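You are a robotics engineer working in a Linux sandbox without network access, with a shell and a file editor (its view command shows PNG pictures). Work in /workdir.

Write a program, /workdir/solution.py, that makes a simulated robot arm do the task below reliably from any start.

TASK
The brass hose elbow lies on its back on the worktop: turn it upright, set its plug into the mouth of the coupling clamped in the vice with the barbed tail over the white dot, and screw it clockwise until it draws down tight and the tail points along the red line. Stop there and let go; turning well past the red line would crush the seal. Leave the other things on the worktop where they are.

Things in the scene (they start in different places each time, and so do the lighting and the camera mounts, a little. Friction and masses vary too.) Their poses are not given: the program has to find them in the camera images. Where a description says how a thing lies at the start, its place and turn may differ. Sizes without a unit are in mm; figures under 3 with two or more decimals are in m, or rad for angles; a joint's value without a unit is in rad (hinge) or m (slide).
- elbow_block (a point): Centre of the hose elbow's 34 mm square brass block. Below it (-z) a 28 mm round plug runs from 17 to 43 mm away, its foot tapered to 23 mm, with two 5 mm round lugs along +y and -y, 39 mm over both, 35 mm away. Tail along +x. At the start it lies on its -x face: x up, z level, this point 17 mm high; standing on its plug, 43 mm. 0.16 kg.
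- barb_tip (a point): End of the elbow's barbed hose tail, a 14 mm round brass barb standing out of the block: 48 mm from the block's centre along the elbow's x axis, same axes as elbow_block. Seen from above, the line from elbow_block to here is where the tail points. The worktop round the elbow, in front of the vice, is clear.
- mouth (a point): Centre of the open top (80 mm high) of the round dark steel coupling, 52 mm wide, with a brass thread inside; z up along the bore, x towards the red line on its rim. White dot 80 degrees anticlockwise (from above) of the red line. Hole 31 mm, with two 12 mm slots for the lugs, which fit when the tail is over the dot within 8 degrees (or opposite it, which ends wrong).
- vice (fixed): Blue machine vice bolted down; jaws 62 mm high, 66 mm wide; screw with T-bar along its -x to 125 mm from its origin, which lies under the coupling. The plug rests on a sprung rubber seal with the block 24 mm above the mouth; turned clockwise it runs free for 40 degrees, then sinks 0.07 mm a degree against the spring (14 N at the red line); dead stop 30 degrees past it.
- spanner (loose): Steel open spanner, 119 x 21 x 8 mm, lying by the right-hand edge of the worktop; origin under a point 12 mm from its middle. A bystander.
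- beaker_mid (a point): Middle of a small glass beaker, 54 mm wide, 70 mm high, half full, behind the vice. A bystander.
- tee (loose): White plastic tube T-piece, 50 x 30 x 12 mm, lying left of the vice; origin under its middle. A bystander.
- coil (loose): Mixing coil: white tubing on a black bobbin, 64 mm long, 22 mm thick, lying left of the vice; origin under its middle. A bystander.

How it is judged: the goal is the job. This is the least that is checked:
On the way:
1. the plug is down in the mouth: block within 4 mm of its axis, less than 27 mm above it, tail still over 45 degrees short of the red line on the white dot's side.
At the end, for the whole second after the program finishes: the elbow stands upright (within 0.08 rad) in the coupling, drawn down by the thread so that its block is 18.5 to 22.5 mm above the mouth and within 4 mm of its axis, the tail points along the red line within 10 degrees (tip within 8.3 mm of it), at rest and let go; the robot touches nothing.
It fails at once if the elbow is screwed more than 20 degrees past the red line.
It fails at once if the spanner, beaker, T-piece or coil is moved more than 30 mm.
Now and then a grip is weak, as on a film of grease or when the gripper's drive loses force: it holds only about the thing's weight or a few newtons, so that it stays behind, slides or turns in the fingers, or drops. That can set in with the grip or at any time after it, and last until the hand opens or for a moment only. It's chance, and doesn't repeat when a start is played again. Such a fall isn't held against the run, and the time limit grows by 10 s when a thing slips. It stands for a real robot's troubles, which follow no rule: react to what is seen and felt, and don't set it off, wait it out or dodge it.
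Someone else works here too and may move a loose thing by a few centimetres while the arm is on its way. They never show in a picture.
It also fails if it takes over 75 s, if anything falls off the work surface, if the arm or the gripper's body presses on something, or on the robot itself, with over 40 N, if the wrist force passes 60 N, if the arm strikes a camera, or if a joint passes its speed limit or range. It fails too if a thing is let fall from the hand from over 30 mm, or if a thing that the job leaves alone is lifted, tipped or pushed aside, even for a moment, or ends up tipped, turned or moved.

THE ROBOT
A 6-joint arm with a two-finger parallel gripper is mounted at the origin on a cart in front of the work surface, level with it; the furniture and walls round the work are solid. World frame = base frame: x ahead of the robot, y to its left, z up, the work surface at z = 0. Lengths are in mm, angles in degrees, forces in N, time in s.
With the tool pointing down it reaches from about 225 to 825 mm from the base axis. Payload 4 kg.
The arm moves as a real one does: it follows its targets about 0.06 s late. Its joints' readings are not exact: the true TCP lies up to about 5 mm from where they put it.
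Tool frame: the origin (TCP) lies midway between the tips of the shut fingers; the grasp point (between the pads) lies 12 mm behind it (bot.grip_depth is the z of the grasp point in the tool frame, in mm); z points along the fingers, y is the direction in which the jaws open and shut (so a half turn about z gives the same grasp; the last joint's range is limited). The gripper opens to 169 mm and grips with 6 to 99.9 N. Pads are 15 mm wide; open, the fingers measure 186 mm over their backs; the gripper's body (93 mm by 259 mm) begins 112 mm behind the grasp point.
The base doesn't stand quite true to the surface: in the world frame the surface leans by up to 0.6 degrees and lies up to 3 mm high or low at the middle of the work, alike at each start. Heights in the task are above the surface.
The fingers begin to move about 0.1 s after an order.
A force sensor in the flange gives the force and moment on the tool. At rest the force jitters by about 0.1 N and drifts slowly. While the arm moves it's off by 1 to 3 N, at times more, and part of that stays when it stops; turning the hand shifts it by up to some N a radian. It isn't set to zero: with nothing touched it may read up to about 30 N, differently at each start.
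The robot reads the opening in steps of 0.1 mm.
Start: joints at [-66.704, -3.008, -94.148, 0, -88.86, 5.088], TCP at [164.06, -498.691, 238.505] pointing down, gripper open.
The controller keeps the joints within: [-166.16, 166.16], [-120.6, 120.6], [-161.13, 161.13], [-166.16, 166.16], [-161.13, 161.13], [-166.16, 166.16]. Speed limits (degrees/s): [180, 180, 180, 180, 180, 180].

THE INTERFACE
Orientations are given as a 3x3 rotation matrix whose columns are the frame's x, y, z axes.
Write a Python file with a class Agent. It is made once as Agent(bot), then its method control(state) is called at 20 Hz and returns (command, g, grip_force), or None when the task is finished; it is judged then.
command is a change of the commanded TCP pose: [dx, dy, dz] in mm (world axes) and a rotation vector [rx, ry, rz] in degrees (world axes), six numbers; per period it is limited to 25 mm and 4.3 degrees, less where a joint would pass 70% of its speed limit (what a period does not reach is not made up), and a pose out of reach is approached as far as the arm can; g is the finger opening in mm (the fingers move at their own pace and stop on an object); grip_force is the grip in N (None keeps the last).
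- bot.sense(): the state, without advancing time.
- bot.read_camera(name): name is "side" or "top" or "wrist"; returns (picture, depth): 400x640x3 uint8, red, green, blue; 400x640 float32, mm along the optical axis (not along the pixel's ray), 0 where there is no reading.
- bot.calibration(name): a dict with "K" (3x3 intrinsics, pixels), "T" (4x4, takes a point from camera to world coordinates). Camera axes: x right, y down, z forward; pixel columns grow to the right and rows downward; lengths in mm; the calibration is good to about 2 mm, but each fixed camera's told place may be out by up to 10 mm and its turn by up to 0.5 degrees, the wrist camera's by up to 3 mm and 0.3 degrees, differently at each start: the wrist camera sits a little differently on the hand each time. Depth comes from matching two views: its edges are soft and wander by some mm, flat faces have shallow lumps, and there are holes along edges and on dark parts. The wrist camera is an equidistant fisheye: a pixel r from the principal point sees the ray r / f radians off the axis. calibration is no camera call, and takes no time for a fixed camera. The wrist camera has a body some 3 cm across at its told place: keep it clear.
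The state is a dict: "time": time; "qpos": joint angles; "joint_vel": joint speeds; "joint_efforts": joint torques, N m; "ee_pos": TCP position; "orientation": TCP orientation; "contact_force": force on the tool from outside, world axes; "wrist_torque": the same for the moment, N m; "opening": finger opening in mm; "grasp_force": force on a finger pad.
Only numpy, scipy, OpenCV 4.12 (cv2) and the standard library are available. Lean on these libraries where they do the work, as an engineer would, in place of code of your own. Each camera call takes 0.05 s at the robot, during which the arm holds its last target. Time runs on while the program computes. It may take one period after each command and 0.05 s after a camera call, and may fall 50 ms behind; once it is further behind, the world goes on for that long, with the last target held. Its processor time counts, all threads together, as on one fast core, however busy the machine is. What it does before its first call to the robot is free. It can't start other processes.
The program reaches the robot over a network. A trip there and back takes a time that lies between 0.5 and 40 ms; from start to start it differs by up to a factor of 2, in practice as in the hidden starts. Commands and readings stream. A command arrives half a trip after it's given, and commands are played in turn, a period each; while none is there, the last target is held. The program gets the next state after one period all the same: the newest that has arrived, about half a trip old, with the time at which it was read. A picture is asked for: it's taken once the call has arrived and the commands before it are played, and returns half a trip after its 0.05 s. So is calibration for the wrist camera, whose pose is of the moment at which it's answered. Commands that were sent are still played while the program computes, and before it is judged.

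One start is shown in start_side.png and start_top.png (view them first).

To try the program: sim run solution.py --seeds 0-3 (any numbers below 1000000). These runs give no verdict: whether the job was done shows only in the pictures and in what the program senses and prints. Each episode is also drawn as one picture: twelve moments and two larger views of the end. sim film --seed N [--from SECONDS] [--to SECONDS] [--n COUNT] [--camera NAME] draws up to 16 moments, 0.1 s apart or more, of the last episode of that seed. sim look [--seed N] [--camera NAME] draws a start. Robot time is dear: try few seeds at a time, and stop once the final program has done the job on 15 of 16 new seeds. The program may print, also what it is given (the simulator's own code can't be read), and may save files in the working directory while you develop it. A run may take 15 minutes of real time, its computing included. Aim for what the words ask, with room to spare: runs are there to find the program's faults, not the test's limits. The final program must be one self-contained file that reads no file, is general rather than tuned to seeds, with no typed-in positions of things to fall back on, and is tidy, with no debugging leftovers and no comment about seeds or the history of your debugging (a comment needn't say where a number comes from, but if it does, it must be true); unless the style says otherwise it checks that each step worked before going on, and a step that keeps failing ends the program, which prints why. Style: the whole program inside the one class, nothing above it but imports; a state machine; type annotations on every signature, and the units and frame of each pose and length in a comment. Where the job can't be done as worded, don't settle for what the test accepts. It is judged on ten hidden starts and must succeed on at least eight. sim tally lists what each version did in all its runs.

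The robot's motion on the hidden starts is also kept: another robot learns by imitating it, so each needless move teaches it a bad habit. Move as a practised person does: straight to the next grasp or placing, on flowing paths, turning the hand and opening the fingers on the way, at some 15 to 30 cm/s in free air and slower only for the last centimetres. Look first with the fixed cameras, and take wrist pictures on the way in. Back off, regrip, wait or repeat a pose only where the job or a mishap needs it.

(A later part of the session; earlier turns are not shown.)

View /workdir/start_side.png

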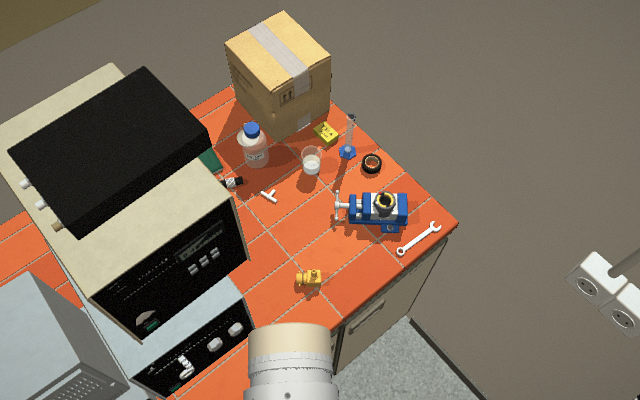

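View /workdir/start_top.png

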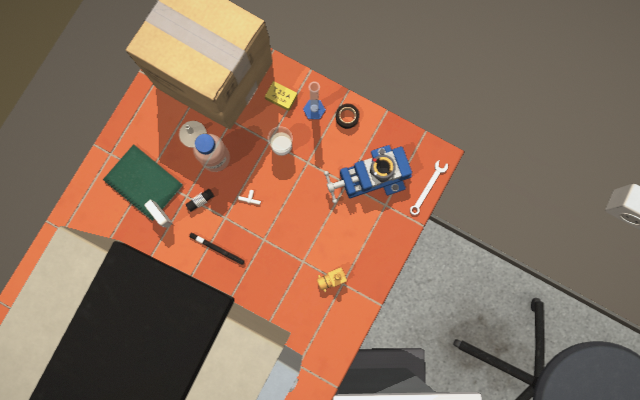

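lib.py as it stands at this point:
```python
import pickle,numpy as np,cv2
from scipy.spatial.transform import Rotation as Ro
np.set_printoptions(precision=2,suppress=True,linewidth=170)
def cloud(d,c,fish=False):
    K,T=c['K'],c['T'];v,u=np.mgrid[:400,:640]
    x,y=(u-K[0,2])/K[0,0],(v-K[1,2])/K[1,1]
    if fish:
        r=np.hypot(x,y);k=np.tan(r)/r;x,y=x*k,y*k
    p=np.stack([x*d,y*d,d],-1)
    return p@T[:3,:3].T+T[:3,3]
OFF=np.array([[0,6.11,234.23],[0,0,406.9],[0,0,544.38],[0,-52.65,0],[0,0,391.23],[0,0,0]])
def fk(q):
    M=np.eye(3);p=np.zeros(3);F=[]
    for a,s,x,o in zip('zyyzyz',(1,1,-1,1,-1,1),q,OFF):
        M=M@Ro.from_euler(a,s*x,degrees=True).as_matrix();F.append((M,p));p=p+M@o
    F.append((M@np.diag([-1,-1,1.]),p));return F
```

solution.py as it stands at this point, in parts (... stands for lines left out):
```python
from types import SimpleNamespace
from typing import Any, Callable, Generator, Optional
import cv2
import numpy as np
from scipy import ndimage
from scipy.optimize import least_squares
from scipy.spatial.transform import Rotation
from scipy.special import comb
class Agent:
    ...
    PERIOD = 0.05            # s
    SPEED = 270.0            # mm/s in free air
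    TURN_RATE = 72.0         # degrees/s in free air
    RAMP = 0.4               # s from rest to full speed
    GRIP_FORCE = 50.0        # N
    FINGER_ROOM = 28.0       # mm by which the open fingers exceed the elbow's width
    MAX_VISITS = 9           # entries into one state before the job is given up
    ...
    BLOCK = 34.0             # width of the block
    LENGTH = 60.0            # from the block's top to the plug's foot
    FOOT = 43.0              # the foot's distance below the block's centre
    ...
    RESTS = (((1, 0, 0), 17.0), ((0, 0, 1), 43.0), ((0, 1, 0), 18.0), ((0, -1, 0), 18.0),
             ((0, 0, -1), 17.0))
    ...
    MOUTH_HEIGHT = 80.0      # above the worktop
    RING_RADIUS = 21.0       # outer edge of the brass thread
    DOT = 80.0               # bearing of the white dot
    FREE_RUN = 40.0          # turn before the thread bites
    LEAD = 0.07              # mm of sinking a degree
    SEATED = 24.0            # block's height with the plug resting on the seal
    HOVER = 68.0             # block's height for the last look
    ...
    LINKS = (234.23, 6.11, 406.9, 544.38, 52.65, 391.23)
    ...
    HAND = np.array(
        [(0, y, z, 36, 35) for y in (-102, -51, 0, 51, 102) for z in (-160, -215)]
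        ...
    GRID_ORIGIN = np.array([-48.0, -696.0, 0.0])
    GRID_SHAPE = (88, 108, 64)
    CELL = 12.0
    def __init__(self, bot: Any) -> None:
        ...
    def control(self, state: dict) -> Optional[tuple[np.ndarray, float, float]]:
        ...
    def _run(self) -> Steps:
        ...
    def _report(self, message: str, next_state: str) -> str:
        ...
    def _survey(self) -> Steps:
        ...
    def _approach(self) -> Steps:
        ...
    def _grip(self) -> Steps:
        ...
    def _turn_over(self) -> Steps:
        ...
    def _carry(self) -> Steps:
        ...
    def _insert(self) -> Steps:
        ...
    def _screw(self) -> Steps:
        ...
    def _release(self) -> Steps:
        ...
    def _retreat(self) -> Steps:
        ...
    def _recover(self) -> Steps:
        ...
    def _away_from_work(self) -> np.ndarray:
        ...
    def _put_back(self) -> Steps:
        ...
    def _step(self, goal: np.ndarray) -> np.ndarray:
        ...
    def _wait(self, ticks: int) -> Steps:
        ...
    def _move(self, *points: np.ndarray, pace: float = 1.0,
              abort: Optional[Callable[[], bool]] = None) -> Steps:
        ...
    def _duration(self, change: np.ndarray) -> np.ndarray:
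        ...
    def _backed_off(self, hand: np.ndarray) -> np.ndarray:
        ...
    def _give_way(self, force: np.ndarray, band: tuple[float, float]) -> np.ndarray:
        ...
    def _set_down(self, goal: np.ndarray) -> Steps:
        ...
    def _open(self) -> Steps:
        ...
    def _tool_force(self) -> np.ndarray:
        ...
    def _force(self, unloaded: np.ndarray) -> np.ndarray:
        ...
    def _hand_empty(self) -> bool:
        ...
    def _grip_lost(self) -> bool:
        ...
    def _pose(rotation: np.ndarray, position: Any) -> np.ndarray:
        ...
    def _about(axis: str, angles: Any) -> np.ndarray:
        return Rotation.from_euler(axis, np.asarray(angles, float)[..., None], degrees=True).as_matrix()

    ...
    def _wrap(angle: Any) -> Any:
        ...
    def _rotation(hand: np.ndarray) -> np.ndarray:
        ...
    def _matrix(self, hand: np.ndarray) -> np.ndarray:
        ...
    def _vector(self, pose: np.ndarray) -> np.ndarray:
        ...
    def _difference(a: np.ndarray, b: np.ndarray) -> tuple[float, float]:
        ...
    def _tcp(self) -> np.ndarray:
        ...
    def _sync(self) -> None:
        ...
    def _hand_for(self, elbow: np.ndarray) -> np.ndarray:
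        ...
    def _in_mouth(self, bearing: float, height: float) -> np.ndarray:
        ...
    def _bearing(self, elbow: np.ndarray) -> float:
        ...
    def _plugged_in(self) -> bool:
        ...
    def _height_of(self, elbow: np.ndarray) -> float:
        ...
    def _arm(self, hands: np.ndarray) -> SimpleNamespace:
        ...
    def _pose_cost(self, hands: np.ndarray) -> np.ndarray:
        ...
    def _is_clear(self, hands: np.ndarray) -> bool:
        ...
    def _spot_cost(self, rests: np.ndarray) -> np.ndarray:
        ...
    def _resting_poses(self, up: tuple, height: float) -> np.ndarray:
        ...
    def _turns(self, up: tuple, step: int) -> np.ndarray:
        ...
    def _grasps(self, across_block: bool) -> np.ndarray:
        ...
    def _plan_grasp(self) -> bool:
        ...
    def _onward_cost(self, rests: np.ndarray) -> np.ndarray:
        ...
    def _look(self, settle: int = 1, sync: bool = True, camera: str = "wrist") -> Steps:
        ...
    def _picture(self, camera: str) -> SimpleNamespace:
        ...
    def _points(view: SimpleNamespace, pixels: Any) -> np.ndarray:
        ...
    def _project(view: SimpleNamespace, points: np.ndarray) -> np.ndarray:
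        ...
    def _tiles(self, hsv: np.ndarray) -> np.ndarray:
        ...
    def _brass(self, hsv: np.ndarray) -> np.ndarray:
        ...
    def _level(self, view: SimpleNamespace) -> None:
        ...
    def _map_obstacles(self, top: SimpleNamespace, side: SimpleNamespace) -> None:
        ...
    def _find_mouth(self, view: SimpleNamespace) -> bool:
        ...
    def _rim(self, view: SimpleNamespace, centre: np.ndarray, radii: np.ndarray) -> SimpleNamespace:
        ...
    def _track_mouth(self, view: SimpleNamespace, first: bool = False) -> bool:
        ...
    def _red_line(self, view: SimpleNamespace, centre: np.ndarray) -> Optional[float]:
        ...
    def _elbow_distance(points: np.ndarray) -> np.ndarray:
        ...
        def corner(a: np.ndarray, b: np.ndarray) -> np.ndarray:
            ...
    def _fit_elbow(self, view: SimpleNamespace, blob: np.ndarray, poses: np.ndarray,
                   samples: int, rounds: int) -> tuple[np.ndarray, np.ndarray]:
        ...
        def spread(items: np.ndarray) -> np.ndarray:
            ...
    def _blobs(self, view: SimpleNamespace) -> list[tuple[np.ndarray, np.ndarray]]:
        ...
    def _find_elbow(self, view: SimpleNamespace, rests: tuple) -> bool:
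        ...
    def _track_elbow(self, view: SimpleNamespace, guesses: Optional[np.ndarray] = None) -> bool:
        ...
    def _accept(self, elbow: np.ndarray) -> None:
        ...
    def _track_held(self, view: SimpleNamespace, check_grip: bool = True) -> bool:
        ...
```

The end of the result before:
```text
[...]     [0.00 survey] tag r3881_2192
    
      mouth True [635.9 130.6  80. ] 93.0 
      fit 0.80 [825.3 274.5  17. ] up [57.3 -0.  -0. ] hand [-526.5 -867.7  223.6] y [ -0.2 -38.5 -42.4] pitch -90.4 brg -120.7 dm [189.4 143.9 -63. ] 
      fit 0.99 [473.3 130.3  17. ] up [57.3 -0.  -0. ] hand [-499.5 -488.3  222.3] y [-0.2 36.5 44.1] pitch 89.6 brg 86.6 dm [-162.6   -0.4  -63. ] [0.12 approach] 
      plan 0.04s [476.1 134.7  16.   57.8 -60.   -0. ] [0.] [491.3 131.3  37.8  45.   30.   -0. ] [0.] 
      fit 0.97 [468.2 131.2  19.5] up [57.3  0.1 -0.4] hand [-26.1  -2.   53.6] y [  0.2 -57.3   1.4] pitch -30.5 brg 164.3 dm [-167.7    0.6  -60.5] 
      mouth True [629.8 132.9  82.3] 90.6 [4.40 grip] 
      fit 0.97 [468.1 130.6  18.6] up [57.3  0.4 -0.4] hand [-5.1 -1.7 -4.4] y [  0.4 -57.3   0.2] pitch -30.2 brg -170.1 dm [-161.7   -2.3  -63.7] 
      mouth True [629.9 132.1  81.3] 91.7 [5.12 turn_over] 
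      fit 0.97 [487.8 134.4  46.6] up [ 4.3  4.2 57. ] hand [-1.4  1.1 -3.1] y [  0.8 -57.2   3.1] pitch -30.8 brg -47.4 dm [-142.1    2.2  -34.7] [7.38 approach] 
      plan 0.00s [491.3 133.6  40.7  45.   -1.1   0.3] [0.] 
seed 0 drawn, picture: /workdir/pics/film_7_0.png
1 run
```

```bash
cd /workdir; python3 - <<'E'
s=open('solution.py').read()
s=s.replace('''        return Rotation.from_euler(axis, np.asarray(angles, float)[..., None], degrees=True).as_matrix()
''','''        turns = Rotation.from_euler(axis, np.reshape(angles, (-1, 1)), degrees=True)
        return turns.as_matrix().reshape(*np.shape(angles), 3, 3)
''')
open('solution.py','w').write(s)
E
cat > lg.py <<'E'
from lib import *
import sys
np.set_printoptions(precision=1)
f=open(f'data/{sys.argv[1]}.log','rb');a,b=float(sys.argv[2]),float(sys.argv[3]);n=int(sys.argv[4]) if len(sys.argv)>4 else 1
i=0
while 1:
    try:c,s,cmd=pickle.load(f)
    except EOFError:break
    i+=1
    if a<=s['time']<=b and i%n==0: print('%.2f'%s['time'],c[:5],cmd,'p',s['ee_pos'],'F',s['contact_force'],'T%.2f'%s['wrist_torque'][2],'o%.1f g%.0f'%(s['opening'],s['grasp_force']),'v%d'%abs(s['joint_vel']).max(),'j',abs(s['joint_vel']).argmax()+1)
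E
python3 lg.py r3881_2192 0 4.3 3;python3 lg.py r3881_2192 4.3 8
```

View /workdir/pics/film_7_0.png

```text
0.57 appro [ 167.  -494.1  234.8  -71.    -0.2    0.2] p [ 165.3 -497.8  235.8] F [  5.   10.  -17.8] T0.10 o169.1 g0 v0 j 1
0.72 appro [ 177.2 -473.2  229.   -66.5   -2.3    0.2] p [ 168.1 -492.1  234.7] F [  3.7   7.6 -17.1] T0.08 o145.7 g0 v22 j 3
0.87 appro [ 193.7 -439.   219.5  -59.1   -5.7    0.2] p [ 179.8 -467.4  228.4] F [  4.    8.4 -18.4] T0.10 o108.4 g0 v45 j 3
1.02 appro [ 210.7 -403.8  209.6  -51.5   -9.2    0.2] p [ 195.6 -431.2  219.2] F [  4.9  10.4 -18.4] T0.11 o71.0 g0 v48 j 2
1.17 appro [ 227.8 -368.5  199.8  -43.8  -12.8    0.1] p [ 213.8 -395.2  209.6] F [  3.1   9.8 -19.4] T0.13 o62.4 g0 v46 j 2
1.32 appro [ 244.9 -333.3  189.9  -36.2  -16.3    0.1] p [ 230.6 -359.9  199.8] F [  0.2   9.9 -19.8] T0.13 o62.0 g0 v45 j 2
1.47 appro [ 261.9 -298.   180.1  -28.6  -19.9    0.1] p [ 247.5 -324.6  190. ] F [  1.4   9.3 -19.6] T0.14 o62.0 g0 v43 j 2
1.62 appro [ 279.  -262.7  170.2  -21.   -23.4    0.1] p [ 264.4 -289.3  180.2] F [  0.2  10.  -18.6] T0.15 o62.0 g0 v40 j 2
1.77 appro [ 296.1 -227.5  160.4  -13.3  -26.9    0.1] p [ 281.3 -254.   170.2] F [ -0.5  10.4 -20.9] T0.15 o62.0 g0 v42 j 6
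1.92 appro [ 313.1 -192.2  150.5   -5.7  -30.5    0.1] p [ 298.4 -218.8  161.8] F [  0.1   8.4 -18.1] T0.18 o62.0 g0 v48 j 6
2.07 appro [ 330.2 -156.9  140.7    1.9  -34.     0.1] p [ 313.9 -185.2  151.3] F [ -2.3   4.6 -21.3] T0.04 o62.0 g0 v54 j 6
2.22 appro [ 347.3 -121.7  130.9    9.5  -37.6    0.1] p [ 331.3 -150.2  141.3] F [ -2.8   5.4 -20.5] T0.14 o62.0 g0 v56 j 6
2.37 appro [364.3 -86.4 121.   17.2 -41.1   0.1] p [ 348.8 -115.3  131.8] F [ -2.1   6.  -21.5] T0.14 o62.0 g0 v62 j 6
2.52 appro [381.4 -51.1 111.2  24.8 -44.7   0. ] p [365.4 -79.8 121.9] F [ -2.4   4.8 -21.7] T0.12 o62.0 g0 v65 j 6
2.67 appro [398.5 -15.9 101.3  32.4 -48.2   0. ] p [382.1 -44.9 111.9] F [ -1.3   4.9 -21.9] T0.13 o62.0 g0 v70 j 6
2.82 appro [415.5  19.4  91.5  40.  -51.7   0. ] p [397.7  -8.4  99.3] F [ -1.    4.7 -22. ] T0.10 o62.0 g0 v74 j 6
2.97 appro [432.6  54.7  81.6  47.7 -55.3   0. ] p [414.7  27.2  88.3] F [ -1.4   4.3 -21.8] T0.15 o62.0 g0 v73 j 2
3.12 appro [447.9  86.2  72.8  54.5 -58.4   0. ] p [431.9  62.2  78.5] F [  0.7   3.5 -23.1] T0.03 o62.0 g0 v76 j 2
3.27 appro [454.8 100.6  68.8  57.6 -59.9   0. ] p [445.4  90.8  70.1] F [  1.9   4.3 -22.4] T-0.00 o62.0 g0 v45 j 2
3.42 appro [455.4 101.7  68.5  57.8 -60.   -0. ] p [450.6 101.6  67.2] F [ -0.2   3.7 -23. ] T0.03 o62.0 g0 v6 j 2
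3.65 appro [452.7 103.2  67.1  58.2 -60.   -0.2] p [453.  101.3  69.9] F [ -0.7   3.4 -23. ] T0.05 o62.0 g0 v0 j 4
3.80 appro [456.3 110.1  57.3  58.6 -60.   -0.1] p [454.9 102.7  68.4] F [ -0.7   2.2 -21. ] T0.05 o62.0 g0 v9 j 2
3.95 appro [462.3 121.1  41.1  59.2 -60.   -0. ] p [459.6 110.6  56.7] F [ -0.4   3.3 -22.1] T0.03 o62.0 g0 v20 j 2
4.10 appro [468.1 130.9  26.   59.3 -60.   -0. ] p [465.6 121.9  40. ] F [  0.4   2.6 -22.4] T0.03 o62.0 g0 v20 j 2
4.25 appro [470.7 135.3  19.   59.3 -60.   -0. ] p [470.4 131.2  26. ] F [  0.7   2.7 -22.5] T-0.00 o62.0 g0 v11 j 2
4.30 appro [470.9 135.7  18.6  59.3 -60.   -0. ] p [471.3 133.5  23.2] F [  0.6   3.2 -23. ] T0.01 o62.0 g0 v7 j 2
4.35 appro [470.9 135.7  18.5  59.3 -60.    0. ] p [471.8 135.2  21.6] F [  0.4   4.9 -23.9] T0.09 o62.0 g0 v4 j 2
4.40 grip [470.9 135.7  18.5  59.3 -60.    0. ] p [472.2 135.5  20.9] F [ -0.6   3.4 -22.9] T0.03 o62.0 g0 v1 j 2
4.45 grip [472.7 135.2  20.7  59.1 -60.2   0. ] p [472.5 135.5  20.7] F [ -0.2   3.3 -22.8] T0.04 o62.0 g0 v0 j 4
4.57 grip [472.2 135.1  19.8  59.1 -60.2   0. ] p [472.9 134.8  20.8] F [ -0.    3.2 -22.4] T0.03 o62.0 g0 v0 j 1
4.62 grip [471.4 135.1  18.6  59.2 -60.1   0. ] p [473.1 134.3  20.8] F [ -0.6   3.1 -22.3] T0.04 o62.0 g0 v1 j 1
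4.67 grip [470.8 135.1  17.7  59.2 -60.    0. ] p [473.3 133.7  20.5] F [ -0.8   1.2 -22.9] T-0.01 o62.0 g0 v1 j 5
4.72 grip [470.8 135.1  17.6  59.3 -60.    0. ] p [473.1 133.8  19.9] F [ -0.3   3.5 -22.1] T0.05 o62.0 g0 v1 j 6
4.77 grip [470.8 135.1  17.6  59.3 -60.    0. ] p [473.1 133.6  19.4] F [ -0.4   3.  -22.4] T0.02 o62.0 g0 v1 j 6
4.82 grip [470.8 135.1  17.6  59.3 -60.    0. ] p [472.9 133.5  18.9] F [ -0.4   3.4 -22.5] T0.05 o62.0 g0 v0 j 4
4.87 grip [470.8 135.1  17.6  59.3 -60.    0. ] p [472.8 133.5  18.8] F [ -0.3   3.2 -22.2] T0.03 o62.0 g0 v0 j 4
4.92 grip [470.8 135.1  17.6  59.3 -60.    0. ] p [472.7 133.5  18.7] F [  0.    3.4 -22.1] T0.04 o59.1 g0 v0 j 4
4.97 grip [470.8 135.1  17.6  59.3 -60.    0. ] p [472.6 133.4  18.6] F [ -0.1   3.3 -22.2] T0.03 o50.0 g0 v0 j 4
5.02 grip [470.8 135.1  17.6  59.3 -60.    0. ] p [472.4 133.5  18.5] F [ -0.3   3.2 -22.6] T0.10 o38.6 g0 v0 j 5
5.07 grip [470.8 135.1  17.6  59.3 -60.    0. ] p [472.3 133.5  18.4] F [ -0.1   2.6 -20.7] T-0.11 o34.1 g49 v3 j 6
5.12 turn_ [470.8 135.1  17.7  59.3 -60.    0. ] p [472.3 133.5  18.4] F [ -0.    2.5 -20.3] T-0.13 o34.1 g49 v0 j 4
5.17 turn_ [470.8 135.1  18.8  59.2 -60.    0. ] p [472.3 133.6  18.4] F [  0.2   1.8 -19.6] T-0.19 o34.1 g49 v0 j 1
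5.22 turn_ [470.8 135.1  21.8  59.2 -59.8   0. ] p [472.2 133.7  18.4] F [  0.6   1.7 -18.3] T-0.24 o34.1 g49 v0 j 2
5.27 turn_ [471.  135.   27.2  59.1 -58.9   0. ] p [471.7 133.8  18.4] F [  1.6   2.3 -23. ] T-0.15 o34.1 g49 v5 j 2
5.32 turn_ [471.5 134.9  33.6  58.8 -56.8   0. ] p [470.2 134.   19.1] F [  0.3   2.7 -27.8] T-0.01 o34.1 g49 v28 j 6
5.37 turn_ [472.1 134.8  38.7  58.3 -54.1  -0. ] p [469.1 134.   21.8] F [ -0.8   2.3 -26.5] T0.04 o34.1 g49 v56 j 6
5.42 turn_ [472.8 134.7  43.1  57.8 -50.9  -0. ] p [468.8 133.9  26.6] F [ -2.2   2.5 -27.2] T0.09 o34.1 g49 v91 j 6
5.47 turn_ [473.6 134.5  46.7  57.3 -47.4  -0. ] p [469.7 133.8  32.5] F [ -1.2   1.4 -22.9] T-0.04 o34.1 g49 v111 j 6
5.52 turn_ [474.4 134.4  49.6  56.7 -43.8  -0. ] p [469.7 134.1  36.9] F [ -2.3   1.1 -22. ] T0.04 o34.1 g49 v125 j 6
5.57 turn_ [475.2 134.2  52.1  56.1 -40.3  -0. ] p [469.6 134.4  40.3] F [ -2.    1.2 -22.2] T0.05 o34.1 g49 v125 j 6
5.62 turn_ [476.1 134.1  54.1  55.6 -36.8  -0. ] p [470.  134.5  43. ] F [ -1.9   2.4 -22.5] T0.03 o34.1 g49 v125 j 6
5.67 turn_ [476.9 133.9  55.8  55.  -33.2  -0. ] p [470.3 134.6  45. ] F [ -0.2   1.7 -21.8] T0.00 o34.1 g49 v124 j 6
5.72 turn_ [477.7 133.8  57.3  54.5 -29.7  -0. ] p [470.6 134.7  46.6] F [ -0.7   0.2 -22.1] T-0.00 o34.1 g49 v127 j 6
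5.77 turn_ [478.5 133.6  58.5  53.9 -26.2  -0. ] p [470.  135.   47.8] F [  0.3   0.5 -22.3] T-0.07 o34.1 g49 v126 j 6
5.82 turn_ [479.3 133.5  59.5  53.3 -22.6  -0. ] p [469.8 135.1  48.7] F [ -1.6   0.7 -23.2] T0.04 o34.1 g49 v125 j 6
5.87 turn_ [480.1 133.4  60.4  52.8 -19.1  -0. ] p [470.8 134.9  50.1] F [ -1.7  -0.2 -22.2] T0.03 o34.1 g49 v125 j 6
5.92 turn_ [480.9 133.2  61.1  52.2 -15.6  -0. ] p [472.2 134.6  51.6] F [ -1.4  -0.2 -20.9] T0.01 o34.1 g49 v123 j 6
5.97 turn_ [481.7 133.1  61.6  51.7 -12.1  -0. ] p [473.2 134.6  52.9] F [ -1.1   1.2 -19.7] T0.03 o34.1 g49 v114 j 6
6.02 turn_ [482.5 132.9  61.9  51.1  -8.5  -0. ] p [474.2 134.4  53.9] F [ -2.5   1.4 -20.4] T0.02 o34.1 g49 v103 j 6
6.07 turn_ [483.3 132.8  62.2  50.5  -5.   -0. ] p [475.1 134.6  54.7] F [ -2.2   1.1 -19.9] T0.01 o34.1 g49 v93 j 6
6.12 turn_ [484.1 132.6  62.2  50.   -1.5  -0. ] p [475.6 136.   55.3] F [ -2.9   1.  -19.9] T0.03 o34.1 g49 v90 j 6
6.17 turn_ [484.9 132.5  62.1  49.4   2.1  -0. ] p [476.3 135.9  55.6] F [ -3.2   0.4 -19. ] T0.02 o34.1 g49 v76 j 6
6.22 turn_ [485.7 132.3  61.8  48.9   5.6  -0. ] p [477.2 135.5  55.8] F [ -2.9  -0.8 -18.8] T0.02 o34.1 g49 v61 j 6
6.27 turn_ [486.5 132.2  61.4  48.3   9.1  -0. ] p [478.  135.3  55.8] F [ -4.    0.4 -18.9] T0.02 o34.1 g49 v57 j 2
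6.32 turn_ [487.3 132.   60.7  47.7  12.7  -0. ] p [478.9 135.1  55.6] F [ -4.    0.4 -17.6] T0.02 o34.1 g49 v59 j 2
6.37 turn_ [488.1 131.9  59.8  47.2  16.2  -0. ] p [480.2 135.1  55.2] F [ -4.2   0.3 -18. ] T0.01 o34.1 g49 v61 j 2
6.42 turn_ [488.9 131.7  58.5  46.6  19.7  -0. ] p [482.  135.4  54.6] F [ -3.9   1.9 -18.2] T0.02 o34.1 g49 v63 j 2
6.47 turn_ [489.7 131.6  56.9  46.1  22.9  -0. ] p [482.8 135.2  53.8] F [ -3.8   1.  -16.9] T-0.01 o34.1 g49 v64 j 2
6.52 turn_ [490.3 131.5  55.   45.7  25.7  -0. ] p [483.7 135.1  52.6] F [ -3.8   0.8 -17.2] T-0.01 o34.1 g49 v64 j 2
6.57 turn_ [490.8 131.4  52.9  45.4  27.8  -0. ] p [484.6 135.1  50.9] F [ -3.1   1.2 -16.6] T-0.02 o34.1 g49 v60 j 2
6.62 turn_ [491.1 131.3  50.6  45.1  29.2  -0. ] p [485.4 135.1  48.8] F [ -1.8   3.  -16.1] T-0.02 o34.1 g49 v51 j 2
6.67 turn_ [491.3 131.3  48.1  45.   29.9  -0. ] p [485.9 135.   46.3] F [ -0.2   2.7 -16.4] T-0.02 o34.1 g49 v40 j 2
6.72 turn_ [491.3 131.3  46.9  45.   30.   -0. ] p [486.2 134.9  43.6] F [ -0.6   2.3 -15.7] T-0.03 o34.1 g49 v28 j 2
6.77 turn_ [491.3 131.3  46.8  45.   30.   -0. ] p [486.5 134.8  43.2] F [-0.5  7.4  2.8] T-0.40 o34.1 g50 v13 j 2
6.82 turn_ [491.3 131.3  46.8  45.   30.   -0. ] p [486.8 135.   43.2] F [-2.   6.6  1.5] T-0.37 o34.1 g50 v2 j 2
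6.87 turn_ [488.1 134.3  42.7  45.5  27.7   0.9] p [486.8 135.1  43.2] F [-3.   5.8 -0.9] T-0.38 o34.1 g50 v0 j 6
6.98 turn_ [488.9 133.8  42.3  45.4  28.6   0.6] p [486.8 135.1  43.3] F [-5.5  3.5 -7.6] T-0.28 o34.1 g50 v5 j 5
7.03 turn_ [489.5 133.4  41.9  45.3  29.3   0.4] p [487.5 134.1  43.3] F [-2.3  3.8 -2.2] T-0.35 o34.1 g50 v18 j 2
7.08 turn_ [489.9 133.2  41.5  45.2  29.7   0.3] p [488.1 133.7  43.2] F [-2.4  7.4  0.6] T-0.46 o34.1 g50 v16 j 2
7.13 turn_ [490.2 133.   41.1  45.1  30.    0.2] p [488.5 133.2  43.2] F [-2.5  7.1  1.5] T-0.42 o34.1 g50 v11 j 2
7.18 turn_ [490.2 133.   41.1  45.1  30.    0.2] p [488.7 132.7  43.3] F [-2.7  7.3  2.8] T-0.48 o34.1 g50 v8 j 2
7.23 turn_ [490.2 133.   41.1  45.1  30.    0.2] p [489.  132.5  43.2] F [-2.3  8.3  4.4] T-0.55 o34.1 g50 v4 j 2
7.28 turn_ [490.2 133.   41.1  45.1  30.    0.2] p [489.  132.6  43.3] F [-2.7  7.4  2.9] T-0.55 o34.1 g50 v0 j 5
7.33 turn_ [490.2 133.   41.1  45.1  30.    0.2] p [490.4 133.   41.9] F [  1.8   2.9 -20.4] T0.07 o36.9 g0 v11 j 5
```

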